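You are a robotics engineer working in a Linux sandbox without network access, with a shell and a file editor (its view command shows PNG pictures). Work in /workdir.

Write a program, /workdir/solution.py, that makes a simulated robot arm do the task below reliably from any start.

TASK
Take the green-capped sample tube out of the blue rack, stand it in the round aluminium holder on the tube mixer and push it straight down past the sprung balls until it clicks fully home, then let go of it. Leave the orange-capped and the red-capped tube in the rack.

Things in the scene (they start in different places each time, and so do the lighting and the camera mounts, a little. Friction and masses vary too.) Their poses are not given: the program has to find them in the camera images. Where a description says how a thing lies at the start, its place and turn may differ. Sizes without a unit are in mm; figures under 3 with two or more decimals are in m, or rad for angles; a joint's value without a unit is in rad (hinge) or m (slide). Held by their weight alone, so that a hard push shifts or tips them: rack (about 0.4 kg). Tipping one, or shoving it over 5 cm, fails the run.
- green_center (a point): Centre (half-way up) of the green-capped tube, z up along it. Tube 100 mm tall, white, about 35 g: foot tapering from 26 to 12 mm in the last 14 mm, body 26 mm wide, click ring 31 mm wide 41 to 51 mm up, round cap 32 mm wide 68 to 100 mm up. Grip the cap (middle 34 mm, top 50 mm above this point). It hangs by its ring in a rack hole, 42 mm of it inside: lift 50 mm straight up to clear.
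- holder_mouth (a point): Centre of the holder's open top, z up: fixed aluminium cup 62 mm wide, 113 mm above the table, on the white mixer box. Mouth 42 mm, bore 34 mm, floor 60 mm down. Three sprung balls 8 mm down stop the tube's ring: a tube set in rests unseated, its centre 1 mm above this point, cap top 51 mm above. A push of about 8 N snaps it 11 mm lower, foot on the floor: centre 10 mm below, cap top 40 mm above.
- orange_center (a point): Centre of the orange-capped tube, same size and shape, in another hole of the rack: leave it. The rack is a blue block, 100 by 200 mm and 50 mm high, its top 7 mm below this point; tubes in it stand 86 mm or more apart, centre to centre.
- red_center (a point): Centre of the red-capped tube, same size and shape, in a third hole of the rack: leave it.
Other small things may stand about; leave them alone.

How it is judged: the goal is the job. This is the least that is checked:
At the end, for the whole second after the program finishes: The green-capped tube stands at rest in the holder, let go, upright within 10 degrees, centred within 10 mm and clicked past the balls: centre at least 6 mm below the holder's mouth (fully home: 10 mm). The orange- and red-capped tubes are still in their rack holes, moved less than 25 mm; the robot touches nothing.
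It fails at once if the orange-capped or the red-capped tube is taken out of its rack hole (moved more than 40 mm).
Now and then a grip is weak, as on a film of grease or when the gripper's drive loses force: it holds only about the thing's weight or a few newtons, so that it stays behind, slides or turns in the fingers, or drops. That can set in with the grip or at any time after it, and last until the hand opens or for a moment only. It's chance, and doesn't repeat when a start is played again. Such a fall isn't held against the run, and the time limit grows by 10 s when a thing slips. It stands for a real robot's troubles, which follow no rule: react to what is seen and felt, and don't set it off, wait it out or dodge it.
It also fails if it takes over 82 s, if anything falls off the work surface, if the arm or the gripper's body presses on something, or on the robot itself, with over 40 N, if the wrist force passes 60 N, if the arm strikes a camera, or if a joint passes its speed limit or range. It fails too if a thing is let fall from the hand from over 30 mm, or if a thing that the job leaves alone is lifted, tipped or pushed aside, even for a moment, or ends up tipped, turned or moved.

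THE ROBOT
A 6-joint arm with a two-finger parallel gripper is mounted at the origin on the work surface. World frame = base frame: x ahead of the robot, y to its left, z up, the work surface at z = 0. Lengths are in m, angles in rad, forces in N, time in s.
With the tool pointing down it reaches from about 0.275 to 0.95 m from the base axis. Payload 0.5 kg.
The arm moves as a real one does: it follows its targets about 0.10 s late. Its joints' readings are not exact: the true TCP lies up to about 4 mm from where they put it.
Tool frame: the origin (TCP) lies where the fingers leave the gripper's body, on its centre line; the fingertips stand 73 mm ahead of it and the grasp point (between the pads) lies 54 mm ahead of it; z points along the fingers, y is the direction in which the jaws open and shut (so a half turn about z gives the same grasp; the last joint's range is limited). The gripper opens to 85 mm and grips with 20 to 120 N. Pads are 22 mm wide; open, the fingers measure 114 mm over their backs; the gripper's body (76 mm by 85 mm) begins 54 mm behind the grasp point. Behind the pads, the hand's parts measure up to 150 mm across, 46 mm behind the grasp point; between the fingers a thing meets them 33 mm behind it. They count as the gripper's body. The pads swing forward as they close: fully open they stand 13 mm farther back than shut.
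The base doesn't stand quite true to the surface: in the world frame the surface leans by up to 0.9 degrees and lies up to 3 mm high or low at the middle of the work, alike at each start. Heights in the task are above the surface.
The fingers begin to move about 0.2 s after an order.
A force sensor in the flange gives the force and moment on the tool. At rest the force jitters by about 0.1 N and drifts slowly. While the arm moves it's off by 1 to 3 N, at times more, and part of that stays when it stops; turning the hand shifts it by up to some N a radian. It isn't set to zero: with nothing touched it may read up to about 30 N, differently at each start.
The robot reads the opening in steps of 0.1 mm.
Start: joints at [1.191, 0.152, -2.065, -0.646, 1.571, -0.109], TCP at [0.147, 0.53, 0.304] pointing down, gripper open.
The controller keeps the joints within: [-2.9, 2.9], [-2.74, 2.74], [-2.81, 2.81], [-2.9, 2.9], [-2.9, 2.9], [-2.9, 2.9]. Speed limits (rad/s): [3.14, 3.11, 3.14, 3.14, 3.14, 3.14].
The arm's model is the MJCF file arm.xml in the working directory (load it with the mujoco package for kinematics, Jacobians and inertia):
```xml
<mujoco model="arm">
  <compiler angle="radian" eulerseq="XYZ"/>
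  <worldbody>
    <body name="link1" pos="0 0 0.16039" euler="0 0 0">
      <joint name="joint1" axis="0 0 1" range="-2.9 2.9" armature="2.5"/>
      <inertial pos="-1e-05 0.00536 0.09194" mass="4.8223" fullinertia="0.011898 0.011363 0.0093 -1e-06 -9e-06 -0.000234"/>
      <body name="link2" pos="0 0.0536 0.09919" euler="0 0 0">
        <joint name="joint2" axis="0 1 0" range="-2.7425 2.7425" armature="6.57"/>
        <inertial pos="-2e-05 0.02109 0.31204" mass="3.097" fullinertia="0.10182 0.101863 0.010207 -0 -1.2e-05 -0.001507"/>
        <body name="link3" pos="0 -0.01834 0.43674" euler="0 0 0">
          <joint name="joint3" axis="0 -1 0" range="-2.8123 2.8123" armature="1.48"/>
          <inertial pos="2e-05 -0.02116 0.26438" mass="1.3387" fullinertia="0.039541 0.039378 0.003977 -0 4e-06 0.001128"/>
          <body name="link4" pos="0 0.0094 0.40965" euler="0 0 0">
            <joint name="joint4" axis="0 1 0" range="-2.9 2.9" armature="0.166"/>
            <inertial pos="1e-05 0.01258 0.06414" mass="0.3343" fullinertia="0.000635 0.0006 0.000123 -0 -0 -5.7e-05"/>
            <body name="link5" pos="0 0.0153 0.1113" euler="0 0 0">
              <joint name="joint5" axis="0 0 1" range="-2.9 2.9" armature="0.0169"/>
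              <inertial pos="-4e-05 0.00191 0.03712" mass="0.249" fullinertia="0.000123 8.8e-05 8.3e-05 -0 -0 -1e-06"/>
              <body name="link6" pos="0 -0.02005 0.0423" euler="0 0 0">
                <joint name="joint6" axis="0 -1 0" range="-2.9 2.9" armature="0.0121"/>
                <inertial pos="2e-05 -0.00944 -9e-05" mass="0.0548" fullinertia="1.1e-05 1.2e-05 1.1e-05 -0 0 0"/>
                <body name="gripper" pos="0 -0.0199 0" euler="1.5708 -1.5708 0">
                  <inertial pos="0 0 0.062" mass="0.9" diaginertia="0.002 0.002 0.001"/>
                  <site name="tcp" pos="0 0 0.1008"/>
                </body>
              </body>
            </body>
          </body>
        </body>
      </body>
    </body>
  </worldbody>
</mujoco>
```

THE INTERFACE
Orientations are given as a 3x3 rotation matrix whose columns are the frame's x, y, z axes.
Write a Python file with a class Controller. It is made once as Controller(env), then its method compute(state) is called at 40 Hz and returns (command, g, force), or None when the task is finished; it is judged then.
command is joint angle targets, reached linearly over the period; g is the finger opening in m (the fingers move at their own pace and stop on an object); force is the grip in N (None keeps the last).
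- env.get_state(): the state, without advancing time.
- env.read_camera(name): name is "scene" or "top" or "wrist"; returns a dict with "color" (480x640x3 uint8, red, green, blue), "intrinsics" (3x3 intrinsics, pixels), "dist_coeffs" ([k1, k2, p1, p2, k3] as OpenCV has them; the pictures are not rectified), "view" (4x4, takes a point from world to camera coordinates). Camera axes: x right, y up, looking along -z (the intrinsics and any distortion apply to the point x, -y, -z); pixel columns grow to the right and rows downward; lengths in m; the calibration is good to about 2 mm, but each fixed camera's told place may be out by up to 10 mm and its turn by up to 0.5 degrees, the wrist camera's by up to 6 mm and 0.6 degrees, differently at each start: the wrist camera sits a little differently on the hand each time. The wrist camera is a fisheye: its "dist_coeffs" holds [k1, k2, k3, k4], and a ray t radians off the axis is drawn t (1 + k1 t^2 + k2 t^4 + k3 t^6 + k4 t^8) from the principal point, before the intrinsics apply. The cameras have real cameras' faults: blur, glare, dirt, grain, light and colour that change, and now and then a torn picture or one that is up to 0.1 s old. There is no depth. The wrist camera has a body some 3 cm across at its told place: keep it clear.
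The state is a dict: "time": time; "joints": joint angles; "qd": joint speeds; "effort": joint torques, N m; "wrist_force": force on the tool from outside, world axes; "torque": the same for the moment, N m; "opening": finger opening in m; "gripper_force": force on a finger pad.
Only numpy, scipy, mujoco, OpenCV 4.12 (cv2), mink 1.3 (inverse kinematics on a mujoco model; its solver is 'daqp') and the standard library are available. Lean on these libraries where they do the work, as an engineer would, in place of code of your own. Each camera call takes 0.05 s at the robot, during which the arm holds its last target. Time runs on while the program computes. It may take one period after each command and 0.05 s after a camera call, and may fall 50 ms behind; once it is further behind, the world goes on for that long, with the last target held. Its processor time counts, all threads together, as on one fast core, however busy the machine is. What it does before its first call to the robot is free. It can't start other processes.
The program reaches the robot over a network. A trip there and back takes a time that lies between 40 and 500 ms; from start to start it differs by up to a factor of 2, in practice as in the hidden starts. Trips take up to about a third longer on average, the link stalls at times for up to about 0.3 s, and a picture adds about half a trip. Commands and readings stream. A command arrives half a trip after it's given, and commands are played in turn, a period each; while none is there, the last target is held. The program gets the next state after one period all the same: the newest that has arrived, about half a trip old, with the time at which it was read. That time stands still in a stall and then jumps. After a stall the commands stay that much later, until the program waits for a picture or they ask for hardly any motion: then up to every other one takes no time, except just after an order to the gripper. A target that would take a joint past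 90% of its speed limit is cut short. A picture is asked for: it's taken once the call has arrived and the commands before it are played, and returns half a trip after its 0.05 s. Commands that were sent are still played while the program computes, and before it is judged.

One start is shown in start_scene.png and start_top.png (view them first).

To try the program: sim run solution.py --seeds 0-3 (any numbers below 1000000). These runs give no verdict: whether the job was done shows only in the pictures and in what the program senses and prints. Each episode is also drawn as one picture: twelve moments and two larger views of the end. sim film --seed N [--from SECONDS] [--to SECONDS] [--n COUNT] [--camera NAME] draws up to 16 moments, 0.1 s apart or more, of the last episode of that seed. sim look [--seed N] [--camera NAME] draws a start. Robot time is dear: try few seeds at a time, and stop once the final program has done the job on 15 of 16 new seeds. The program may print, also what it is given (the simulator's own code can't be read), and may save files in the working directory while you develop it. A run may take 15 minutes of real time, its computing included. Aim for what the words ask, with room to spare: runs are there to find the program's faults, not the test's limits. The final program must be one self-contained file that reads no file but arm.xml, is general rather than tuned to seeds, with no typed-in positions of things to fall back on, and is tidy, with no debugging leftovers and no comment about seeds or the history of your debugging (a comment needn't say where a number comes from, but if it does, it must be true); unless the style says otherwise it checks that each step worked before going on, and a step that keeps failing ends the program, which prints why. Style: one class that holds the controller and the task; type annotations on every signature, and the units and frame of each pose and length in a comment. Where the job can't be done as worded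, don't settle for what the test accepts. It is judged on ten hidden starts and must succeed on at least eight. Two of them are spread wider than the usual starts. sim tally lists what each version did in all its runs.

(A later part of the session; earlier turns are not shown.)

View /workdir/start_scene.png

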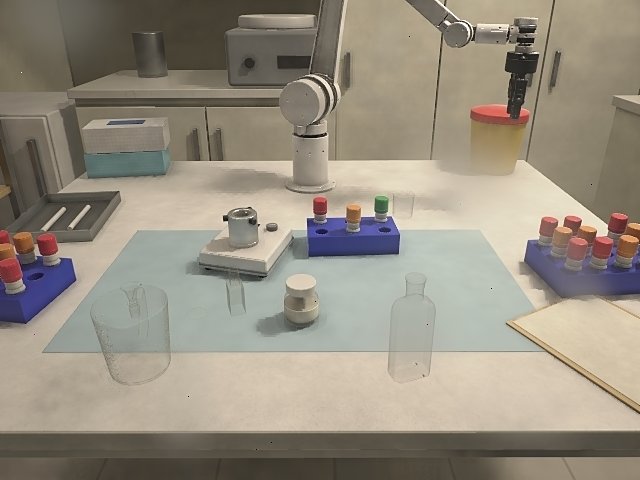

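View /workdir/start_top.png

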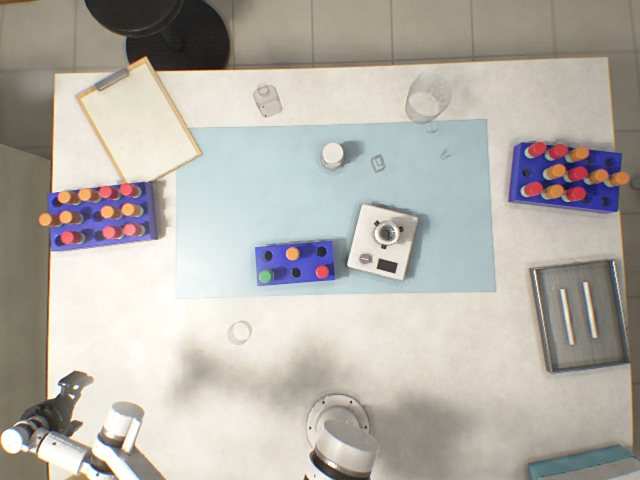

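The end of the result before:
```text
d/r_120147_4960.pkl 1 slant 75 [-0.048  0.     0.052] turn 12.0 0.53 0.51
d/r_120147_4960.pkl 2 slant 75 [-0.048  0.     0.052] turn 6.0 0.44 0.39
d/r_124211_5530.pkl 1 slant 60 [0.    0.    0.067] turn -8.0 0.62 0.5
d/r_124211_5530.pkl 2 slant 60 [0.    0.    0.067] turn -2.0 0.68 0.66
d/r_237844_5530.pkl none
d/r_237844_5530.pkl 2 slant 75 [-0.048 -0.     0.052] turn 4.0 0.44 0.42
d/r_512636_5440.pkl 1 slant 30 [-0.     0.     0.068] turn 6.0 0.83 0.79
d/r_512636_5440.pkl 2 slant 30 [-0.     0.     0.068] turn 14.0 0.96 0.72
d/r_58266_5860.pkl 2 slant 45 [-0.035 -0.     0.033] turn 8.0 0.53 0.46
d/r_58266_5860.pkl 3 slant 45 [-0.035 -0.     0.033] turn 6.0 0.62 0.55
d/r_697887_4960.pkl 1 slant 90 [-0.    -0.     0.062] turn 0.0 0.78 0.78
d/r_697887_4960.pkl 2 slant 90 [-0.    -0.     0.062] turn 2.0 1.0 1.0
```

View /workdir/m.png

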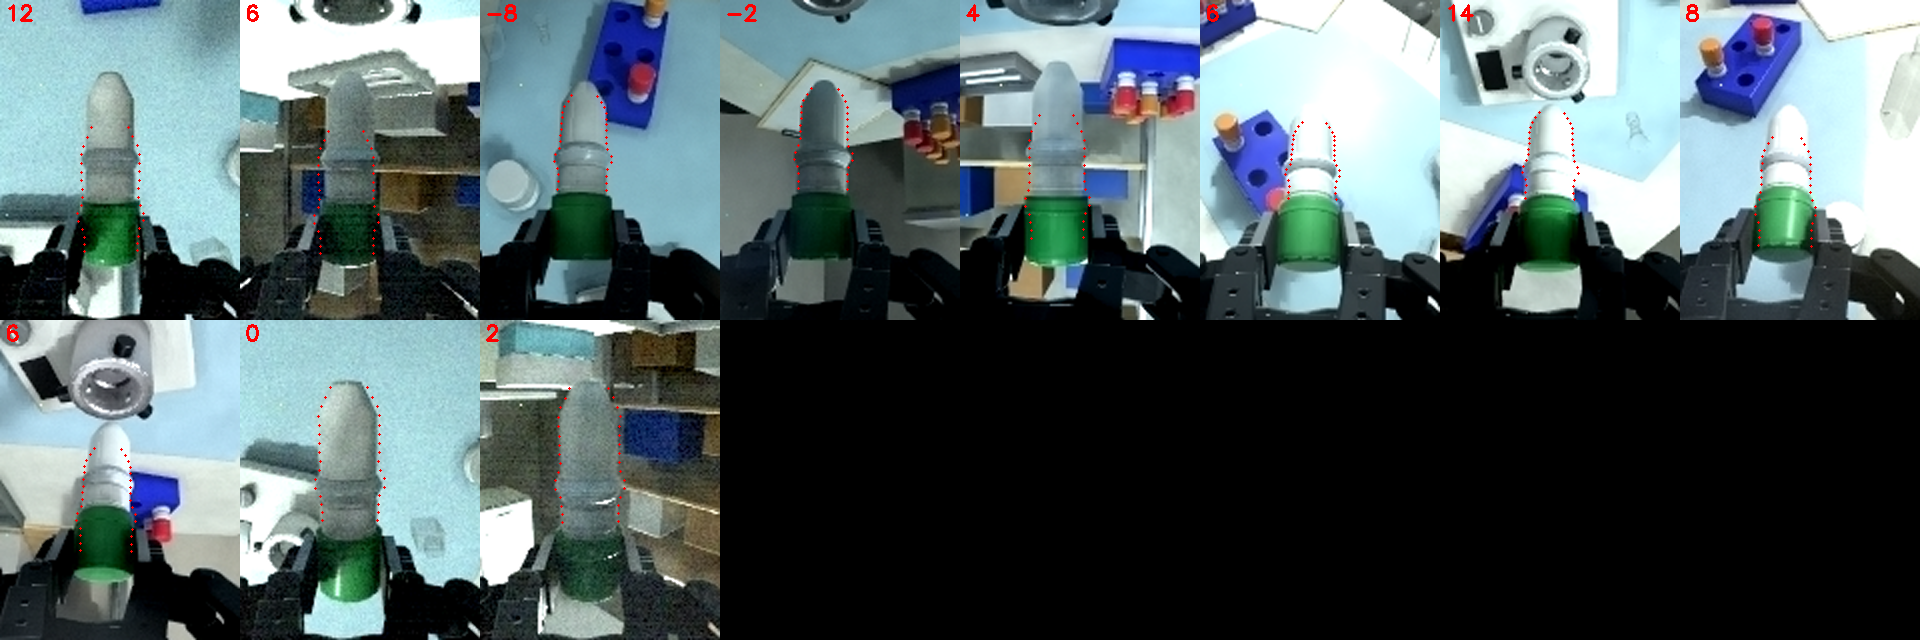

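```bash
cd /workdir && cat -n solution.py | sed -n 1,420p
```

```bash
cd /workdir && cat -n solution.py | sed -n 420,860p
```

```text
     1	"""Move the green-capped tube from the rack into the mixer's holder and click it home.
     2	
     3	The top camera finds things roughly. The wrist camera measures them, after views of the
     4	holder from several sides have shown how it really sits on the hand. Contact moves are made
     5	by feel. A tube that slips is found again and taken from wherever it has come to rest.
     6	
     7	Units are m, rad, N and s. Points, directions and 4x4 poses are in the world frame unless a
     8	comment says otherwise. "Cap" as a point is the centre of the green cap, and a tube's "axis"
     9	is the unit vector from its foot to its cap.
    10	"""
    11	from __future__ import annotations
    12	
    13	from itertools import product
    14	from typing import Any, Callable, Generator
    15	
    16	import cv2
    17	import mink
    18	import mujoco
    19	import numpy as np
    20	from scipy.optimize import least_squares
    21	from scipy.spatial.transform import Rotation
    22	
    23	Array = np.ndarray
    24	Picture = dict[str, Any]
    25	Sighting = tuple[Picture, Array]  # a picture and the world point (m) measured in it
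    26	Step = Generator[None, None, Any]  # yields once per control period
    27	
    28	PERIOD = 0.025  # s
    29	UP = np.array([0.0, 0.0, 1.0])
    30	WORK_CENTRE = np.array([0.55, 0.0, 0.0])  # m, world: middle of the area that is searched
    31	
    32	# The things, m.
    33	CAP_RADIUS = 0.016
    34	CAP_HALF_LENGTH = 0.015  # less its bevels
    35	CAP_TO_FOOT = 0.084
    36	RIM_RADIUS = 0.031  # outside of the holder
    37	RIM_BEVEL = 0.002  # the rim's outer edge lies about this far below the mouth
    38	CAP_IN_RACK = 0.091  # above the table
    39	MOUTH_HEIGHT = 0.113  # above the table
    40	BOX_HEIGHT = 0.050  # rack and mixer box, above the table
    41	CAP_RESTING = 0.035  # above the mouth, ring on the balls
    42	CAP_SEATED = 0.024  # above the mouth, foot on the floor
    43	ENTRY_DEPTH = 0.042  # of the foot below the mouth, just before the ring meets the balls
    44	
    45	# The hand, m in the tool frame.
    46	FINGERTIP = 0.073  # along z, fingers shut
    47	PAD_HALF_WIDTH = 0.011  # along x
    48	GRIP_DEPTH = 0.060  # along z, to the cap of a tube gripped from above
    49	OPENING = 0.054  # between the pads, when open
    50	HAND_SPHERES = np.array(  # x, y, z, radius: fingers, linkage, body and camera
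    51	    [[0, side * y, z, r] for side in (-1, 1) for y, z, r in
    52	     ((0.033, 0.063, 0.009), (0.036, 0.042, 0.013), (0.045, 0.015, 0.024), (0.040, -0.010, 0.026))]
    53	    + [[0, 0, -0.030, 0.045], [0, 0, -0.075, 0.045], [0.074, 0.008, -0.072, 0.030]])
    54	WRIST_RADIUS = 0.050  # m, around each wrist joint
    55	
    56	GRIP_FORCE = 25.0  # N
    57	TOUCH_FORCE = 8.0  # N, taken as contact
    58	HOME_FORCE = 15.0  # N, well over the click's force: only the holder's floor gives it
    59	ATTEMPTS = 5
    60	
    61	
    62	class Controller:
    63	    """Runs the task as a generator, which sets the arm's and the fingers' targets."""
    64	
    65	    def __init__(self, env: Any) -> None:
    66	        cv2.setNumThreads(1)
    67	        self.env = env
    68	        self.model = mujoco.MjModel.from_xml_path("arm.xml")
    69	        self.arm = mink.Configuration(self.model)
    70	        self.tcp_task = mink.FrameTask("tcp", "site", position_cost=1.0, orientation_cost=0.3)
    71	        self.mixer_patterns = [self.mixer_pattern(yaw) for yaw in np.radians(range(0, 360, 10))]
    72	        self.state = env.get_state()
    73	        self.start_joints = np.array(self.state["joints"])  # rad
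    74	        self.target = self.start_joints.copy()  # rad
    75	        self.opening = OPENING  # m
    76	        self.camera_error = np.zeros(6)  # wrist camera's frame: shift (m), rotation vector (rad)
    77	        self.mouth = np.full(3, np.nan)  # m, world: centre of the holder's mouth
    78	        self.mixer_yaw = np.nan  # rad, world: from the holder towards the mixer's controls
    79	        self.table = np.nan  # m, world z of the work surface
    80	        self.fixtures = np.empty((0, 3))  # m, world: points on top of the mixer, the rack and its tubes
    81	        self.clutter = np.empty((0, 3))  # m, world: points on other things near a fallen tube
    82	        self.script = self.run()
    83	
    84	    def compute(self, state: dict[str, Any]) -> tuple[Array, float, float] | None:
    85	        self.state = state
    86	        try:
    87	            next(self.script)
    88	        except StopIteration:
    89	            return None
    90	        except RuntimeError as reason:
    91	            self.report(f"giving up: {reason}")
    92	            return None
    93	        return self.target, self.opening, GRIP_FORCE
    94	
    95	    def report(self, text: str) -> None:
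    96	        print(f"[{self.state['time']:4.1f} s] {text}")
    97	
    98	    # ---------------------------------------------------------------- the task
    99	
   100	    def run(self) -> Step:
   101	        """The whole task. After a step that fails, the tube is looked for and taken from there."""
   102	        guess = yield from self.survey()
   103	        yield from self.measure_holder()
   104	        for attempt in range(ATTEMPTS):
   105	            if attempt:
   106	                guess = yield from self.search()
   107	            in_holder = np.linalg.norm((guess - self.mouth)[:2]) < CAP_RADIUS
   108	            if not in_holder:
   109	                cap, axis = yield from self.measure_tube(guess, disturbed=attempt > 0)
   110	                in_holder = yield from self.transfer(cap, axis)
   111	            if in_holder and (yield from self.seat()):
   112	                self.report("done: the tube is home and let go")
   113	                return
   114	        raise RuntimeError(f"the tube is not home after {ATTEMPTS} attempts")
   115	
   116	    def survey(self) -> Step:
   117	        """Find the mixer and the cap roughly. Returns the cap (m, world)."""
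   118	        mixer = cap = None
   119	        for camera in ("top", "top", "wrist"):
   120	            if camera == "wrist":
   121	                yield from self.travel(self.hand_down(WORK_CENTRE + [-0.15, 0, 0.36]))
   122	                yield from self.hold(0.5)
   123	            picture = self.env.read_camera(camera)
   124	            mixer = mixer or self.find_mixer(picture)
   125	            if cap is None:
   126	                cap = self.spot_green(picture, WORK_CENTRE + CAP_IN_RACK * UP, 0.48)
   127	            if mixer and cap is not None:
   128	                self.mouth, self.mixer_yaw = mixer
   129	                return cap
   130	        raise RuntimeError("the green cap is not seen" if mixer else "the mixer is not seen")
   131	
   132	    def measure_holder(self) -> Step:
   133	        """View the holder from three sides, until the views agree on it and on the camera."""
   134	        rough = self.mouth
   135	        sightings: dict[float, Sighting] = {}  # by the hand's turn (rad)
   136	        # A view that fails is taken again, turned a little (rad) and from another place (m, tool x).
   137	        for extra, back in ((0.0, 0.065), (0.4, 0.050), (-0.4, 0.080), (0.2, 0.065)):
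   138	            for turn in (1.5, 0.0, -1.5):
   139	                if turn in sightings:
   140	                    continue
   141	                rims = [rim for _, rim in sightings.values()] or [rough]
   142	                over = self.hand_down(np.r_[np.median(rims, axis=0)[:2], MOUTH_HEIGHT + 0.115], turn + extra)
   143	                yield from self.travel(self.pose(self.within_reach(over[:3, 3] - back * over[:3, 0]), over[:3, :3]))
   144	                picture = yield from self.look()
   145	                rim = self.find_rim(picture, rough)
   146	                if rim is not None:
   147	                    sightings[turn] = picture, rim
   148	            if len(sightings) == 3:
   149	                mouth, error, misfits = self.calibrate(list(sightings.values()))
   150	                if misfits.max() < 3 and np.linalg.norm(error[:3]) < 0.010:
   151	                    self.mouth, self.table, self.camera_error = mouth, mouth[2] - MOUTH_HEIGHT, error
   152	                    self.map_mixer()
   153	                    self.report(f"holder at {(1000 * mouth).round(1)} mm")
   154	                    return
   155	                del sightings[list(sightings)[misfits.argmax()]]
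   156	        raise RuntimeError("the views of the holder do not agree")
   157	
   158	    def search(self) -> Step:
   159	        """Look for a tube that has left the hand. Returns its cap, roughly (m, world)."""
   160	        here = self.tcp(self.target)
   161	        yield from self.move(self.pose(max(0.27 - here[2, 3], 0) * UP) @ here, 0.25)
   162	        lookouts = (np.r_[here[:2, 3], 0.28], WORK_CENTRE + [-0.2, 0.15, 0.36], WORK_CENTRE + [-0.2, -0.15, 0.36])
   163	        for lookout in lookouts:  # m, world: places of the TCP
   164	            yield from self.travel(self.hand_down(self.within_reach(lookout)))
   165	            picture = yield from self.look()
   166	            resting = self.mouth + CAP_RESTING * UP
   167	            if self.spot_green(picture, resting, 0.008) is not None:
   168	                return resting
   169	            cap = self.spot_green(picture, WORK_CENTRE + BOX_HEIGHT * UP, 0.48)
   170	            if cap is not None:
   171	                return cap
   172	        raise RuntimeError("the tube is not seen anywhere")
   173	
   174	    def measure_tube(self, guess: Array, disturbed: bool) -> Step:
   175	        """Triangulate the tube near `guess` (m, world). Returns its cap (m, world) and axis."""
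   176	        for turn in (0.0, 0.7, -0.7, 0.3):  # rad
   177	            over = self.hand_down(np.r_[guess[:2], self.table + 0.215], turn)
   178	            behind = self.within_reach(over[:3, 3] - 0.07 * over[:3, 0])  # puts the camera overhead
   179	            places = [behind + side * 0.06 * over[:3, 1] for side in (-1, 1)]  # m, world
   180	            here = self.tcp(self.target)[:3, 3]
   181	            pictures = []
   182	            for place in sorted(places, key=lambda place: np.linalg.norm(place - here)):
   183	                yield from self.travel(self.pose(place, over[:3, :3]))
   184	                pictures.append((yield from self.look()))
   185	            spots = [(picture, self.spot_green(picture, guess, 0.12)) for picture in pictures]
   186	            if any(spot is None for _, spot in spots):
   187	                continue
   188	            guess = self.triangulate(spots, guess, np.zeros((3, 3)))[0] - 0.012 * UP  # its top is greenest
   189	            self.map_rack(pictures)
   190	            cap, axis = self.locate_cap(pictures, guess, UP), UP
   191	            if disturbed and cap is not None and cap[2] < self.table + CAP_IN_RACK - 0.012:
   192	                axis = self.find_axis(pictures, cap)
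   193	                cap = self.locate_cap(pictures, cap, axis)
   194	            if cap is None:
   195	                continue
   196	            # The heights (m) at which a cap can rest are known, unless the tube is propped up.
   197	            rests = np.array([CAP_IN_RACK] if axis is UP else [CAP_RADIUS, BOX_HEIGHT + CAP_RADIUS]) + self.table
   198	            excess = min(cap[2] - rests, key=abs)
   199	            if axis is UP and abs(excess) > 0.012:
   200	                continue
   201	            if axis is UP or axis[2] == 0:
   202	                cap[2] -= np.clip(0.6 * excess, excess - 0.003, excess + 0.003)
   203	            if axis is not UP:
   204	                self.map_clutter(pictures, over[:3, 0], cap, axis)
   205	            self.report(f"cap at {(1000 * cap).round(1)} mm, axis {axis.round(2)}")
   206	            return cap, axis
   207	        raise RuntimeError("the views of the tube do not agree")
   208	
   209	    def transfer(self, cap: Array, axis: Array) -> Step:
   210	        """Take the tube at `cap` (m, world) into the holder. Returns whether it got there."""
   211	        upright = axis is UP
   212	        if upright:
   213	            grasp, attitude = self.hand_down(cap + GRIP_DEPTH * UP), self.hand_down(self.mouth)[:3, :3]
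   214	        else:
   215	            grasp, attitude = self.plan_fallen_pick(cap, axis)
   216	        held = grasp[:3, :3].T @ (cap - grasp[:3, 3])  # m, tool frame: the cap
   217	        height = 0.03 if upright else 0.08  # m, of the foot over the mouth: turning the tube takes room
   218	        rise = self.mouth[2] + height + CAP_TO_FOOT - cap[2]  # m
   219	        if not ((yield from self.approach(grasp, upright)) and (yield from self.pick_up(grasp, held, axis, rise))):
   220	            return False
   221	        yield from self.travel(self.over_holder(attitude, held, height), 0.7, self.dropped)
   222	        held = yield from self.check_in_hand(held, attitude.T @ UP)
   223	        return held is not None and (yield from self.insert(attitude, held))
   224	
   225	    def approach(self, grasp: Array, upright: bool) -> Step:
   226	        """Bring the open hand to the TCP pose `grasp` (world). Returns whether it got there."""
   227	        if upright:
   228	            yield from self.travel(self.pose(0.06 * UP) @ grasp)
   229	            yield from self.move(grasp, 0.08)
   230	        else:  # among things on the table, by feel
   231	            yield from self.travel(self.pose(0.16 * UP) @ grasp)
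   232	            yield from self.move(self.pose(0.075 * UP) @ grasp, 0.15)
   233	            yield from self.settle()
   234	            if (yield from self.feed(grasp, 0.008, TOUCH_FORCE)):
   235	                touched = self.tcp(self.target)
   236	                if touched[2, 3] - grasp[2, 3] > 0.006:
   237	                    self.report("something is in the hand's way")
   238	                    return False
   239	                yield from self.move(self.pose(0.002 * UP) @ touched, 0.02)
   240	        yield from self.settle()
   241	        return True
   242	
   243	    def pick_up(self, grasp: Array, held: Array, axis: Array, rise: float) -> Step:
   244	        """Grip at the TCP pose `grasp` (world) and lift by `rise` (m).
   245	
   246	        Returns whether the cap has stayed at `held` (m, tool frame).
   247	        """
   248	        for _ in range(3):
   249	            if not (yield from self.grip()):
   250	                break
   251	            yield from self.move(self.pose(0.05 * UP) @ grasp, 0.06, self.dropped)
   252	            yield from self.move(self.pose(rise * UP) @ grasp, 0.15, self.dropped)
   253	            seen = yield from self.check_in_hand(held, grasp[:3, :3].T @ axis)
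   254	            if seen is None:
   255	                break
   256	            slide = (held - seen) @ grasp[:3, :3].T @ axis  # m, towards the foot
   257	            if slide < 0.006:
   258	                return True
   259	            self.report(f"the tube has slid {1000 * slide:.0f} mm: setting it down to grip it again")
   260	            down = self.pose(slide * axis) @ grasp
   261	            yield from self.move(self.pose(0.055 * UP) @ down, 0.15)
   262	            yield from self.settle()
   263	            yield from self.feed(down, 0.008, TOUCH_FORCE)
   264	            yield from self.release()
   265	            if axis is not UP:  # it may roll, so it is measured again
   266	                break
   267	            yield from self.move(grasp, 0.05)
   268	            yield from self.settle()
   269	        return False
   270	
   271	    def check_in_hand(self, held: Array, axis: Array) -> Step:
   272	        """Where the cap that was at `held` is now, or None if it is lost. All in the tool frame (m)."""
   273	        hand = self.tcp(self.target)
   274	        rotation, position = hand[:3, :3], hand[:3, 3]
   275	        cap = None if self.dropped() else (yield from self.look_along(rotation @ held + position, rotation @ axis))
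   276	        if (yield from self.lost()):
   277	            return None
   278	        return held if cap is None else rotation.T @ (cap - position)
   279	
   280	    def lost(self) -> Step:
   281	        """Returns whether the tube has left the fingers, and opens them if so."""
   282	        if not self.dropped():
   283	            return False
   284	        self.report("the tube has slipped out of the hand")
   285	        yield from self.release()
   286	        return True
   287	
   288	    def insert(self, attitude: Array, held: Array) -> Step:
   289	        """Lower the tube into the holder, its cap at `held` (m, tool frame). Returns if it is in."""
   290	        swing = np.cross(attitude[:, 1], UP)  # where the foot goes if the tube turns between the pads
   291	        for offset in (0.0, 0.012, -0.012):  # m
   292	            aside = self.pose(offset * swing)
   293	            yield from self.move(aside @ self.over_holder(attitude, held, 0.008), 0.08, self.dropped)
   294	            if not (yield from self.feed(aside @ self.over_holder(attitude, held, -0.018), 0.006, TOUCH_FORCE)):
   295	                yield from self.feed(self.over_holder(attitude, held, -ENTRY_DEPTH), 0.008, TOUCH_FORCE)
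   296	                break
   297	            self.report("the foot has met the rim")
   298	            yield from self.move(aside @ self.over_holder(attitude, held, 0.010), 0.06)
   299	            yield from self.settle()
   300	        else:
   301	            raise RuntimeError("the tube does not enter the holder")
   302	        if (yield from self.lost()):
   303	            return False
   304	        if attitude[2, 2] > -0.99:  # a slanting hand lets go, to push from above
   305	            yield from self.release()
   306	            yield from self.move(self.tcp(self.target) @ self.pose([0, 0, -0.05]), 0.1)
   307	            yield from self.move(self.pose(0.10 * UP) @ self.tcp(self.target), 0.2)
   308	        return True
   309	
   310	    def seat(self) -> Step:
   311	        """Push the tube home, let go and draw back. Returns whether it was felt and seen to be home."""
   312	        resting = self.hand_down(self.mouth + (CAP_RESTING + GRIP_DEPTH) * UP)
   313	        above = self.pose(0.07 * UP) @ resting
   314	        if self.opening:
   315	            yield from self.travel(above)
   316	            yield from self.move(resting, 0.08)
   317	            yield from self.settle()
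   318	        for _ in range(3):
   319	            if self.opening and not (yield from self.grip()):
   320	                break
   321	            deepest = self.hand_down(self.mouth + (FINGERTIP + 0.003) * UP)
   322	            felt = yield from self.feed(deepest, 0.004, HOME_FORCE)
   323	            yield from self.release()
   324	            yield from self.move(resting, 0.06)
   325	            cap = yield from self.look_along(self.mouth + CAP_SEATED * UP, UP)
   326	            if cap is None:
   327	                break
   328	            proud = cap[2] - self.mouth[2] - CAP_SEATED  # m
   329	            self.report(f"pushed: floor {'felt' if felt else 'not felt'}, cap {1000 * proud:+.1f} mm from home")
   330	            if felt and proud < 0.006:
   331	                yield from self.move(above, 0.08)
   332	                yield from self.settle()
   333	                return True
   334	        return False
   335	
   336	    def over_holder(self, attitude: Array, held: Array, height: float) -> Array:
   337	        """TCP pose (world) with the foot `height` (m) over the mouth, for a cap at `held` (m, tool)."""
   338	        return self.pose(self.mouth + (height + CAP_TO_FOOT) * UP - attitude @ held, attitude)
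   339	
   340	    # ---------------------------------------------------------------- a fallen tube
   341	
   342	    def plan_fallen_pick(self, cap: Array, axis: Array) -> tuple[Array, Array]:
   343	        """The TCP pose that takes a fallen tube's cap, and the hand's rotation that stands it up.
   344	
   345	        The more the hand slants towards the foot to take it, the less it slants at the holder.
   346	        """
   347	        jaws = self.unit(np.cross(UP, axis))
   348	        options = []
   349	        # Slant (rad), the camera's side, and the pads' offsets (m) across the tube and towards its foot.
   350	        for slant, side, aside, along in product(np.radians([45, 30, 15, 0]), (1, -1), (0, 0.007, -0.007), (0, 0.008)):
   351	            fingers = Rotation.from_rotvec(slant * jaws).apply(-UP)
   352	            if fingers @ axis > 0.1:  # the fingers would have to point upwards at the holder
   353	                continue
   354	            rotation = np.column_stack([np.cross(side * jaws, fingers), side * jaws, fingers])
   355	            # m, along the fingers: their lowest corner stays 5 mm over what the cap lies on
   356	            depth = FINGERTIP - (CAP_RADIUS - 0.005 - PAD_HALF_WIDTH * np.sin(slant)) / np.cos(slant)
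   357	            grasp = self.pose(cap + aside * jaws - along * axis - depth * fingers, rotation)
   358	            room = self.clearance(grasp)
   359	            options.append((min(room, 0.006) + 0.002 * slant - 0.1 * (abs(aside) + along), room, grasp))
   360	        for _, room, grasp in sorted(options, key=lambda option: -option[0]):
   361	            if room < -0.003:
   362	                break
   363	            held = grasp[:3, :3].T @ (cap - grasp[:3, 3])  # m, tool frame
   364	            stand_up = Rotation.align_vectors(UP, axis)[0]
   365	            attitudes = [(Rotation.from_rotvec(yaw * UP) * stand_up).as_matrix() @ grasp[:3, :3]
   366	                         for yaw in np.radians(range(0, 360, 30))]
   367	            ends = [self.over_holder(attitude, held, -ENTRY_DEPTH) for attitude in attitudes]
   368	            ends = [end for end in ends if self.clearance(end) > 0.008]
   369	            if ends:  # little joint motion, and the hand on the base's side of the holder
   370	                start = self.reach(grasp)
   371	                end = min(ends, key=lambda end: abs(self.reach(end) - start).max() + 15 * np.linalg.norm(end[:2, 3]))
   372	                return grasp, end[:3, :3]
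   373	        raise RuntimeError("the tube has fallen where the hand has no room to take it")
   374	
   375	    def from_mixer(self, points: Array) -> Array:
   376	        """World points (m) as x + iy in the mixer's frame: from the holder, x towards the controls."""
   377	        return (points - self.mouth) @ [1, 1j, 0] * np.exp(-1j * self.mixer_yaw)
   378	
   379	    def map_mixer(self) -> None:
   380	        """Add the mixer's box and holder to the fixtures."""
   381	        around = self.grid(self.mouth, 0.13, 0.005)
   382	        local = self.from_mixer(around)
   383	        lid = around[self.on_lid(local)] - (MOUTH_HEIGHT - BOX_HEIGHT) * UP
   384	        self.fixtures = np.vstack([self.fixtures, around[abs(local) < 0.04], lid])
   385	
   386	    def map_rack(self, pictures: list[Picture]) -> None:
   387	        """Add the blue rack and the red and orange caps to the fixtures, where all pictures show them."""
   388	        for height, channel in ((BOX_HEIGHT, 2), (CAP_IN_RACK + CAP_RADIUS, 0)):  # m, and blue or red
   389	            points = self.grid(np.r_[self.eye(pictures[0])[:2], self.table + height], 0.25, 0.005)
   390	            colours = np.array([self.sample(picture, points) for picture in pictures])
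   391	            vivid = np.uint8((colours[..., channel] > 1.25 * colours[..., 1] + 15).all(0))
   392	            vivid = cv2.morphologyEx(vivid, cv2.MORPH_OPEN, np.ones((2, 2)))
   393	            self.fixtures = np.vstack([self.fixtures, points[vivid > 0]])
   394	
   395	    def map_clutter(self, pictures: list[Picture], ahead: Array, cap: Array, axis: Array) -> None:
   396	        """Find whatever else stands near the tube (m, world), by stereo between two side-by-side pictures.
   397	
   398	        `ahead` is the direction away from the hand, which hides what lies behind the camera.
   399	        """
   400	        left, right = map(self.eye, pictures)
   401	        baseline = (right - left) * [1, 1, 0]
   402	        floor = self.table - 0.01  # m, world z: the plane on which the pictures are laid over each other
   403	        step = 0.002  # m
   404	        points = (np.r_[(left + right)[:2] / 2, floor] + np.arange(-190, 160)[:, None] * step * self.unit(baseline)
   405	                  + np.arange(-50, 140)[:, None, None] * step * ahead)
   406	        matcher = cv2.StereoSGBM_create(0, 48, 5, P1=200, P2=1600, disp12MaxDiff=1, uniquenessRatio=15,
   407	                                        speckleWindowSize=60, speckleRange=1, mode=cv2.STEREO_SGBM_MODE_HH)
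   408	        disparity = matcher.compute(*(np.uint8(self.sample(picture, points)) for picture in pictures)) / 16 * step
   409	        share = disparity / (np.linalg.norm(baseline) + disparity)  # of the way from the plane to the camera
   410	        found = (points + share[..., None] * (left - points)).reshape(-1, 3)
   411	        on_tube = cap + np.outer(((found - cap) @ axis).clip(-CAP_TO_FOOT, CAP_RADIUS), axis)
   412	        known = (np.linalg.norm(found - on_tube, axis=1) < 0.03) | self.on_lid(self.from_mixer(found), 0.015)
   413	        found = found[(found[:, 2] > self.table + 0.055) & ~known]
   414	        self.clutter = np.unique((found / 0.005).round(), axis=0) * 0.005
   415	
   416	    def clearance(self, pose: Array) -> float:
   417	        """Least gap (m) from hand and wrist to table and obstacles, at the TCP pose `pose` (world)."""
   418	        if self.reach(pose) is None:
   419	            return -np.inf
   420	        wrist = [self.arm.data.body(name).xpos for name in ("link4", "link5", "link6")]
```

```text
   420	        wrist = [self.arm.data.body(name).xpos for name in ("link4", "link5", "link6")]
   421	        centres = np.vstack([HAND_SPHERES[:, :3] @ pose[:3, :3].T + pose[:3, 3], wrist])
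   422	        radii = np.r_[HAND_SPHERES[:, 3], [WRIST_RADIUS] * 3]
   423	        gaps = centres[:, None] - np.vstack([self.fixtures, self.clutter])
   424	        gaps[..., 2] = gaps[..., 2].clip(0)
   425	        nearest = np.minimum(np.linalg.norm(gaps, axis=2).min(1), centres[:, 2] - self.table)
   426	        return float((nearest - radii).min())
   427	
   428	    def find_axis(self, pictures: list[Picture], cap: Array) -> Array:
   429	        """The axis along which the edges of a white body run from `cap` (m, world) in all pictures."""
   430	        along = np.linspace(0.022, 0.068, 12)  # m, from the cap
   431	        radius = np.where(abs(along - 0.038) < 0.005, 0.0155, 0.013)  # m: ring and body
   432	        best = np.zeros(2)  # rad: azimuth and elevation
   433	        for step, azimuths, elevations in ((np.radians(6), 30, 8), (np.radians(1.5), 5, 5)):
   434	            angles = best + step * np.mgrid[-azimuths:azimuths + 1, -elevations:elevations + 1].reshape(2, -1).T
   435	            axes = Rotation.from_euler("yz", angles[:, ::-1] * [-1, 1]).apply([1, 0, 0])
   436	            line = cap - along[:, None] * axes[:, None]
   437	            score = -0.3 * abs(angles[:, 1])
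   438	            for picture, side in product(pictures, (-1, 1)):
   439	                outward = side * self.unit(np.cross(axes[:, None], line - self.eye(picture)))
   440	                inside, outside = (self.sample(picture, line + (radius + gap)[:, None] * outward)
   441	                                   for gap in (-0.0025, 0.0025))
   442	                contrast = np.linalg.norm(inside - outside, axis=2)
   443	                pale = (inside.min(2) + 1) / (inside.max(2) + 1)
   444	                score += (pale**3 * contrast / (contrast + 25)).mean(1)
   445	            best = angles[score.argmax()]
   446	        axis = axes[score.argmax()]
   447	        propped_up = abs(axis[2]) > 0.25 and cap[2] - CAP_TO_FOOT * axis[2] > self.table
   448	        return axis if propped_up else self.unit(axis * [1, 1, 0])
   449	
   450	    # ---------------------------------------------------------------- estimation
   451	
   452	    def calibrate(self, sightings: list[Sighting]) -> tuple[Array, Array, Array]:
   453	        """The mouth (m, world), the wrist camera's error and each view's misfit in sigmas."""
   454	        def misfits(x: Array) -> Array:
   455	            mouth, error = x[:3], x[3:]
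   456	            views = []
   457	            for picture, rim in sightings:
   458	                told = np.linalg.inv(picture["view"]) @ self.corrected(picture, error)["view"] @ np.r_[mouth, 1]
   459	                views.append(self.misfit((picture, rim), told[:3], 0.0005, 0.003))
   460	            return np.concatenate([*views, error[:3] / 0.003, error[3:] / 0.005, [(mouth[2] - MOUTH_HEIGHT) / 0.004]])
   461	
   462	        fit = least_squares(misfits, np.r_[self.mouth, np.zeros(6)])
   463	        return fit.x[:3], fit.x[3:], np.linalg.norm(fit.fun[:4 * len(sightings)].reshape(-1, 4), axis=1)
   464	
   465	    def triangulate(self, sightings: list[Sighting], prior: Array, weight: Array) -> tuple[Array, float]:
   466	        """The cap (m, world) that suits the sightings and a prior, and the worst misfit in sigmas.
   467	
   468	        `weight` (3x3, 1/m) turns an offset from the point `prior` into sigmas.
   469	        """
   470	        def misfits(cap: Array) -> Array:
   471	            views = [self.misfit(sighting, cap, 0.001, 0.03) for sighting in sightings]
   472	            return np.concatenate([*views, weight @ (cap - prior)])
   473	
   474	        fit = least_squares(misfits, prior)
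   475	        return fit.x, float(abs(fit.fun).max())
   476	
   477	    def locate_cap(self, pictures: list[Picture], cap: Array, axis: Array) -> Array | None:
   478	        """Refine `cap` (m, world) from its outline in each picture; None if they disagree."""
   479	        shifts = self.grid(np.zeros(3), 0.012, 0.002).reshape(-1, 3)
   480	        for _ in range(2):
   481	            sightings = [(picture, self.fit_cap(picture, cap, axis, shifts)) for picture in pictures]
   482	            if any(seen is None for _, seen in sightings):
   483	                return None
   484	            cap, misfit = self.triangulate(sightings, cap, np.zeros((3, 3)))
   485	        return cap if misfit < 3 else None
   486	
   487	    def look_along(self, expected: Array, axis: Array) -> Step:
   488	        """Returns the cap (m, world), which may be off `expected` along `axis`; None if not seen."""
   489	        weight = (np.eye(3) - 0.95 * np.outer(axis, axis)) / 0.001
   490	        for _ in range(2):
   491	            picture = yield from self.look()
   492	            seen = self.fit_cap(picture, expected, axis, np.outer(np.arange(-0.03, 0.03, 0.002), axis))
   493	            if seen is not None:
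   494	                cap, misfit = self.triangulate([(picture, seen)], expected, weight)
   495	                if misfit < 4:
   496	                    return cap
   497	        return None
   498	
   499	    def misfit(self, sighting: Sighting, point: Array, across: float, along: float) -> Array:
   500	        """Offset of `point` (m, world) from a sighting, in sigmas (m) across and along its ray."""
   501	        picture, seen = sighting
   502	        ray = self.unit(seen - self.eye(picture))
   503	        depth = (point - seen) @ ray
   504	        return np.r_[(point - seen - depth * ray) / across, depth / along]
   505	
   506	    # ---------------------------------------------------------------- vision
   507	
   508	    def look(self) -> Step:
   509	        """Let the arm come to rest. Returns a wrist picture with the corrected camera pose."""
   510	        yield from self.hold(0.5)
   511	        picture = self.env.read_camera("wrist")
   512	        self.state = self.env.get_state()
   513	        return self.corrected(picture, self.camera_error)
   514	
   515	    def corrected(self, picture: Picture, error: Array) -> Picture:
   516	        """The picture with its camera moved by `error` (m and rad, in the camera's frame)."""
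   517	        shift = self.pose(error[:3], Rotation.from_rotvec(error[3:]).as_matrix())
   518	        return {**picture, "view": np.linalg.inv(shift) @ picture["view"]}
   519	
   520	    @staticmethod
   521	    def eye(picture: Picture) -> Array:
   522	        """The camera's place (m, world)."""
   523	        return np.linalg.inv(picture["view"])[:3, 3]
   524	
   525	    @staticmethod
   526	    def sample(picture: Picture, points: Array) -> Array:
   527	        """The colours at a 2-D array of points (m, world)."""
   528	        view = picture["view"]
   529	        local = (points @ view[:3, :3].T + view[:3, 3]) * [1, -1, -1]
   530	        lens = np.asarray(picture["dist_coeffs"], float)
   531	        project = cv2.fisheye.projectPoints if len(lens) == 4 else cv2.projectPoints
   532	        pixels = project(local.reshape(1, -1, 3), np.zeros(3), np.zeros(3), picture["intrinsics"], lens)[0]
   533	        pixels = np.float32(pixels.reshape(*points.shape[:2], 2))
   534	        return np.float32(cv2.remap(picture["color"], pixels, None, cv2.INTER_CUBIC, borderMode=cv2.BORDER_REPLICATE))
   535	
   536	    @staticmethod
   537	    def grid(centre: Array, half: float, step: float) -> Array:
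   538	        """A level square of points about `centre`, `half` to each side and `step` apart (m)."""
   539	        ticks = np.arange(-round(half / step), round(half / step) + 1) * step
   540	        x, y = np.meshgrid(ticks, ticks, indexing="ij")
   541	        return centre + np.dstack([x, y, np.zeros_like(x)])
   542	
   543	    @staticmethod
   544	    def detail(grey: Array) -> Array:
   545	        """The picture without its slow changes of brightness."""
   546	        return grey - cv2.GaussianBlur(grey, None, 6)
   547	
   548	    @staticmethod
   549	    def on_lid(local: Array, margin: float = 0.0) -> Array:
   550	        """Whether points x + iy (m, mixer's frame) are within `margin` (m) of the mixer box."""
   551	        return (abs(local.real - 0.020) < 0.080 + margin) & (abs(local.imag) < 0.070 + margin)
   552	
   553	    def mixer_pattern(self, yaw: float) -> tuple[Array, Array]:
   554	        """How the holder and the box, turned by `yaw` (rad), look from above, at 3 mm a pixel."""
   555	        local = self.grid(np.zeros(3), 0.121, 0.001) @ [1, 1j, 0] * np.exp(-1j * yaw)  # m, mixer's frame
   556	        r = abs(local)
   557	        plungers = (r > RIM_RADIUS) & (r < 0.043) & (np.cos(3 * np.angle(local)) > 0.88)
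   558	        holder = 0.5 * ((r > 0.020) & (r < RIM_RADIUS)) - 0.7 * (r < 0.017) - 1.2 * plungers
   559	        display = (abs(local.real - 0.076) < 0.014) & (abs(local.imag - 0.024) < 0.025)
   560	        knob = abs(local - (0.076 - 0.035j)) < 0.014
   561	        box = 0.3 * self.on_lid(local) - 1.0 * display - 0.6 * knob
   562	        holder, box = (self.detail(cv2.resize(np.float32(layer), (81, 81), interpolation=cv2.INTER_AREA))
   563	                       for layer in (holder, box))
   564	        return holder[24:-24, 24:-24], box
   565	
   566	    def find_mixer(self, picture: Picture) -> tuple[Array, float] | None:
   567	        """The holder's mouth (m, world) and the mixer's yaw (rad), roughly; None if not seen."""
   568	        points = self.grid(WORK_CENTRE, 0.57, 0.003)[40:-40]
   569	        upper, lower = (self.detail(self.sample(picture, points + z * UP).mean(2)) for z in (MOUTH_HEIGHT, BOX_HEIGHT))
   570	        holders = [cv2.matchTemplate(upper[24:-24, 24:-24], holder, cv2.TM_CCOEFF_NORMED)
   571	                   for holder, _ in self.mixer_patterns[:12]]  # the holder repeats every 120 degrees
   572	        scores = np.array([holders[k % 12] + cv2.matchTemplate(lower, box, cv2.TM_CCOEFF_NORMED)
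   573	                           for k, (_, box) in enumerate(self.mixer_patterns)]) / 2
   574	        if scores.max() < 0.43:
   575	            return None
   576	        k, i, j = np.unravel_index(scores.argmax(), scores.shape)
   577	        return points[i + 40, j + 40] + MOUTH_HEIGHT * UP, np.radians(10.0 * k)
   578	
   579	    def spot_green(self, picture: Picture, centre: Array, half: float) -> Array | None:
   580	        """The greenest point (m, world) of the level square about `centre`; None if none is green."""
   581	        step = 0.003 if half > 0.15 else 0.0015  # m
   582	        points = self.grid(centre, half, step)
   583	        score = cv2.GaussianBlur(self.greenness(self.sample(picture, points)), None, 0.007 / step)
   584	        return points[np.unravel_index(score.argmax(), score.shape)] if score.max() > 0.18 else None
   585	
   586	    def find_rim(self, picture: Picture, rough: Array) -> Array | None:
   587	        """The centre of the holder's rim near `rough` (m, world); None if it is not clear."""
   588	        points = self.grid(rough, 0.09, 0.001)
   589	        grey = cv2.GaussianBlur(self.sample(picture, points).mean(2), None, 0.8)
   590	        slope = np.dstack(np.gradient(grey))
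   591	        slope /= np.sqrt((slope**2).sum(2, keepdims=True) + 100)
   592	        offsets = self.grid(np.zeros(3), 0.042, 0.001)[..., :2]
   593	        r = np.linalg.norm(offsets, axis=2, keepdims=True) + 1e-9
   594	        band = abs(r[..., 0] - 0.036) < 0.004  # three black plungers stand out from the rim here
   595	        plungers = band & (np.cos(3 * (np.angle(offsets @ [1, 1j]) - self.mixer_yaw)) > 0.85)
   596	        darkness = cv2.matchTemplate(np.log(grey + 10), np.float32(band / band.sum() - plungers / plungers.sum()),
   597	                                     cv2.TM_CCORR)
   598	        matches = []
   599	        for scale in np.arange(0.9, 1.11, 0.025):  # both edges of the rim get brighter outwards
   600	            edges = (np.exp(-0.5 * ((r - RIM_RADIUS * scale) / 0.0008) ** 2)
   601	                     + 0.7 * np.exp(-0.5 * ((r - 0.021 * scale) / 0.0012) ** 2))
   602	            scores = cv2.matchTemplate(slope, np.float32(edges / edges.sum() * offsets / r), cv2.TM_CCORR)
   603	            _, score, _, (j, i) = cv2.minMaxLoc(scores + 0.3 * np.minimum(darkness, 0.6))
   604	            matches.append((score, scale, i + 42, j + 42))
   605	        score, scale, i, j = max(matches)
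   606	        eye = self.eye(picture)
   607	        centre = eye + (points[i, j] - eye) / scale
   608	        for span in (0.003, 0.002):
   609	            centre, share = self.fit_outline(picture, centre, UP, RIM_RADIUS, 0.0, span, self.rim_edge)
   610	        return centre + RIM_BEVEL * UP if score > 0.42 and share > 0.4 else None
   611	
   612	    def fit_cap(self, picture: Picture, guess: Array, axis: Array, shifts: Array) -> Array | None:
   613	        """The cap (m, world) from its outline, tried at `shifts` (m) from `guess`; None if not there.
   614	
   615	        Only its direction from the camera is measured, not its distance.
   616	        """
   617	        outline, normals = self.outline(picture, guess, axis, CAP_RADIUS, CAP_HALF_LENGTH)
   618	        inside, outside = (self.sample(picture, shifts[:, None] + outline + gap * normals) for gap in (-0.003, 0.003))
   619	        green, hue = ((cue(inside).clip(0, 0.25) - cue(outside).clip(0, 0.25)).mean(1)
   620	                      for cue in (self.greenness, self.hue))
   621	        if green.max() < 0.04:
   622	            return None
   623	        cap, eye = guess + shifts[(0.5 * green + hue).argmax()], self.eye(picture)
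   624	        for span in (0.005, 0.004, 0.003):
   625	            fitted, _ = self.fit_outline(picture, cap, axis, CAP_RADIUS, CAP_HALF_LENGTH, span, self.cap_edge)
   626	            cap = eye + self.unit(fitted - eye) * np.linalg.norm(cap - eye)
   627	        return cap
   628	
   629	    @staticmethod
   630	    def greenness(colours: Array) -> Array:
   631	        """High on the green cap, in light or shade, and low on everything else."""
   632	        red, green, blue = cv2.split(colours)
   633	        return (green - np.maximum(red, 0.8 * blue + 0.2 * red)) / (green + 25)
   634	
   635	    @staticmethod
   636	    def hue(colours: Array) -> Array:
   637	        """Green against red: less telling than greenness, but the rack's blue does not bleed into it."""
   638	        red, green, _ = cv2.split(colours)
   639	        return (green - red) / (green + red + 60)
   640	
   641	    @staticmethod
   642	    def rim_edge(colours: Array) -> Array:
   643	        """Edge strength along outward scan lines: from the rim's dark border to the white box."""
   644	        return np.gradient(colours[..., 1], axis=1)
   645	
   646	    def cap_edge(self, colours: Array) -> Array:
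   647	        """Edge strength along outward scan lines: green ends, placed by the sharper brightness."""
   648	        hue = cv2.GaussianBlur(np.minimum(self.hue(colours), 0.3), (0, 1), 3.0)
   649	        return -100 * np.gradient(hue, axis=1) * (abs(np.gradient(colours[..., 1], axis=1)) + 1)
   650	
   651	    def fit_outline(self, picture: Picture, centre: Array, axis: Array, radius: float, half_length: float,
   652	                    span: float, edge_strength: Callable[[Array], Array]) -> tuple[Array, float]:
   653	        """Move a cylinder (m, world) onto the edges within `span` (m) of its outline.
   654	
   655	        Returns its centre and the share of its outline that then lies on an edge.
   656	        """
   657	        outline, normals = self.outline(picture, centre, axis, radius, half_length)
   658	        steps = np.arange(-span, span, 0.0002)
   659	        colours = self.sample(picture, outline[:, None] + steps[:, None] * normals[:, None])
   660	        strength = edge_strength(cv2.GaussianBlur(colours, (0, 1), 2.0))
   661	        best = strength.argmax(1)
   662	        clear = (strength.max(1) > 0.6) & (best > 1) & (best < len(steps) - 2)
   663	        fit = least_squares(lambda shift: np.r_[normals[clear] @ shift - steps[best[clear]], shift / 30] / 0.0005,
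   664	                            np.zeros(3), loss="cauchy", x_scale=0.001)
   665	        return centre + fit.x, (abs(fit.fun[:-3]) < 1.5).sum() / len(outline)
   666	
   667	    def outline(self, picture: Picture, centre: Array, axis: Array, radius: float,
   668	                half_length: float) -> tuple[Array, Array]:
   669	        """Points (m, world) on a cylinder's outline in the picture, and their outward normals."""
   670	        sight = centre - self.eye(picture)
   671	        ray = self.unit(sight)
   672	        angles = np.linspace(0, 2 * np.pi, 72, endpoint=False)
   673	        normals = outward = Rotation.from_rotvec(np.outer(angles, ray)).apply(self.unit(np.cross(ray, [1, 0, 0])))
   674	        for _ in range(3):  # planes through the camera that touch the cylinder
   675	            lean = normals @ axis
   676	            edge = np.outer(np.sign(lean) * half_length, axis) + radius * self.unit(normals - np.outer(lean, axis))
   677	            normals = self.unit(outward - np.outer((edge * outward).sum(1) / ((sight + edge) @ ray), ray))
   678	        return centre + edge, normals
   679	
   680	    # ---------------------------------------------------------------- kinematics
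   681	
   682	    @staticmethod
   683	    def unit(vectors: Array) -> Array:
   684	        return vectors / np.linalg.norm(vectors, axis=-1, keepdims=True)
   685	
   686	    @staticmethod
   687	    def pose(position: Array | list[float], rotation: Array | None = None) -> Array:
   688	        """A 4x4 pose from a position (m) and a rotation matrix."""
   689	        pose = np.eye(4)
   690	        pose[:3, 3] = position
   691	        if rotation is not None:
   692	            pose[:3, :3] = rotation
   693	        return pose
   694	
   695	    def hand_down(self, position: Array, turn: float = 0.0) -> Array:
   696	        """TCP pose (world) pointing down; the camera is on the side away from the base, plus `turn`."""
   697	        yaw = np.arctan2(position[1], position[0]) + turn
   698	        return self.pose(position, Rotation.from_euler("xz", [np.pi, yaw]).as_matrix())
   699	
   700	    @staticmethod
   701	    def within_reach(position: Array) -> Array:
   702	        """`position` (m, world), moved outwards if it is too near the base for the TCP."""
   703	        return np.r_[position[:2] * max(1, 0.34 / np.linalg.norm(position[:2])), position[2]]
   704	
   705	    def tcp(self, joints: Array) -> Array:
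   706	        """The TCP's pose (world) at `joints` (rad)."""
   707	        self.arm.update(joints)
   708	        return self.arm.get_transform_frame_to_world("tcp", "site").as_matrix()
   709	
   710	    def solve(self, pose: Array, joints: Array, rounds: int = 2) -> Array:
   711	        """Joints (rad) near `joints` for the TCP pose `pose` (world)."""
   712	        self.arm.update(joints)
   713	        self.tcp_task.set_target(mink.SE3.from_matrix(pose))
   714	        for _ in range(rounds):
   715	            step = mink.solve_ik(self.arm, [self.tcp_task], 1.0, "daqp", 1e-8, limits=[])
   716	            self.arm.integrate_inplace(step / max(1.0, abs(step).max() / 0.4), 1.0)
   717	            if abs(step).max() < 1e-4:
   718	                break
   719	        return self.arm.q
   720	
   721	    def reach(self, pose: Array) -> Array | None:
   722	        """Joints (rad) for the TCP pose `pose` (world) in the start's posture; None if there are none."""
   723	        seed = self.start_joints.copy()
   724	        seed[0] = np.arctan2(pose[1, 3], pose[0, 3])
   725	        offset = self.tcp(seed)[:3, :3].T @ pose[:3, :3]
   726	        twist = np.arctan2(offset[1, 0] - offset[0, 1], offset[0, 0] + offset[1, 1])
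   727	        seed[5] += twist
   728	        joints = self.solve(pose, seed, 25)
   729	        joints[5] = (joints[5] + np.pi) % (2 * np.pi) - np.pi
   730	        in_range = (abs(joints) < self.model.jnt_range[:, 1] - 0.05).all() and np.sin(joints[4]) > 0.25
   731	        return joints if abs(self.tcp(joints) - pose).max() < 1e-3 and in_range else None
   732	
   733	    # ---------------------------------------------------------------- motion
   734	
   735	    @staticmethod
   736	    def progress(cruise: float, ramp: float) -> Array:
   737	        """The share of a move done after each period, for times (s) at full speed and to reach it."""
   738	        rate = np.convolve(np.ones(int(cruise / PERIOD) + 1), np.hanning(int(ramp / PERIOD) + 2))
   739	        return np.cumsum(rate) / rate.sum()
   740	
   741	    def travel(self, goal: Array, pace: float = 1.0, stop: Callable[[], bool] = lambda: False) -> Step:
   742	        """Move through free space to the TCP pose `goal` (world), evenly in the joints."""
   743	        start, end = self.target, self.reach(goal)
   744	        if end is None:
   745	            raise RuntimeError(f"the arm cannot reach {goal[:3, 3].round(3)} m")
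   746	        cruise = (abs(end - start) / [0.8, 0.7, 0.9, 1.3, 1.3, 2.0]).max()  # s, from speeds in rad/s
   747	        for share in self.progress(cruise / pace, 0.4 / pace):
   748	            if stop():
   749	                return
   750	            self.target = start + share * (end - start)
   751	            yield
   752	
   753	    def move(self, goal: Array, speed: float, stop: Callable[[], bool] = lambda: False) -> Step:
   754	        """Move straight to the TCP pose `goal` (world) at `speed` (m/s)."""
   755	        start = self.tcp(self.target)[:3, 3]
   756	        for share in self.progress(np.linalg.norm(goal[:3, 3] - start) / speed, 0.3):
   757	            if stop():
   758	                return
   759	            self.target = self.solve(self.pose(start + share * (goal[:3, 3] - start), goal[:3, :3]), self.target)
   760	            yield
   761	
   762	    def feed(self, goal: Array, lead: float, limit: float) -> Step:
   763	        """Move straight to the TCP pose `goal` (world). Returns whether a force of `limit` (N) stopped it.
   764	
   765	        The target is at most `lead` (m) ahead of the measured TCP, a little more under load. The arm
   766	        yields like a spring, so this bounds the force however late the readings are. A stall counts
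   767	        as being stopped.
   768	        """
   769	        start = self.tcp(self.target)[:3, 3]
   770	        length = np.linalg.norm(goal[:3, 3] - start)
   771	        direction = (goal[:3, 3] - start) / length
   772	        zero = np.array(self.state["wrist_force"])
   773	        sent, moving = 0.0, self.state["time"]  # m along the way, and s: when the target last advanced
   774	        while self.state["time"] - moving < 1.5 and not self.dropped():
   775	            done = (self.tcp(self.state["joints"])[:3, 3] - start) @ direction
   776	            force = (zero - self.state["wrist_force"]) @ direction
   777	            blocked = force > limit
   778	            allowed = done + lead + 0.00008 * max(force, 0)  # m
   779	            advance = min(length - sent, 0.2 * max(allowed - sent, 0), 0.03 * PERIOD)
   780	            sent = done if blocked else sent + advance
   781	            self.target = self.solve(self.pose(start + sent * direction, goal[:3, :3]), self.target)
   782	            yield
   783	            if blocked or done > length - 0.002:
   784	                return blocked
   785	            if advance > 2e-5:
   786	                moving = self.state["time"]
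   787	        return not self.dropped()
   788	
   789	    def hold(self, seconds: float, until: Callable[[], bool] = lambda: False) -> Step:
   790	        """Keep the targets for at most `seconds`. Returns whether `until` came true."""
   791	        for _ in range(round(seconds / PERIOD)):
   792	            if until():
   793	                return True
   794	            yield
   795	        return False
   796	
   797	    def settle(self) -> Step:
   798	        """Wait until the TCP is within 1 mm of its target."""
   799	        goal = self.tcp(self.target)[:3, 3]
   800	        yield from self.hold(2.0, lambda: np.linalg.norm(self.tcp(self.state["joints"])[:3, 3] - goal) < 0.001)
   801	
   802	    def grip(self) -> Step:
   803	        """Close the fingers. Returns whether they hold the cap firmly, and opens them if not."""
   804	        for _ in range(2):
   805	            self.opening = 0.0
   806	            yield from self.hold(2.2, lambda: self.dropped() or self.state["gripper_force"] > 0.7 * GRIP_FORCE)
   807	            width, force = self.state["opening"], self.state["gripper_force"]
   808	            if abs(width - 2 * CAP_RADIUS) < 0.007 and force > 0.7 * GRIP_FORCE:
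   809	                return True
   810	            self.report(f"poor grip: {1000 * width:.1f} mm, {force:.1f} N")
   811	            yield from self.release()
   812	        return False
   813	
   814	    def release(self) -> Step:
   815	        """Open the fingers and check that they do."""
   816	        self.opening = OPENING
   817	        if not (yield from self.hold(3.0, lambda: self.state["opening"] > OPENING - 0.004)):
   818	            raise RuntimeError("the fingers do not open")
   819	
   820	    def dropped(self) -> bool:
   821	        """Whether the fingers have closed on nothing."""
   822	        return self.state["opening"] < 0.022
```

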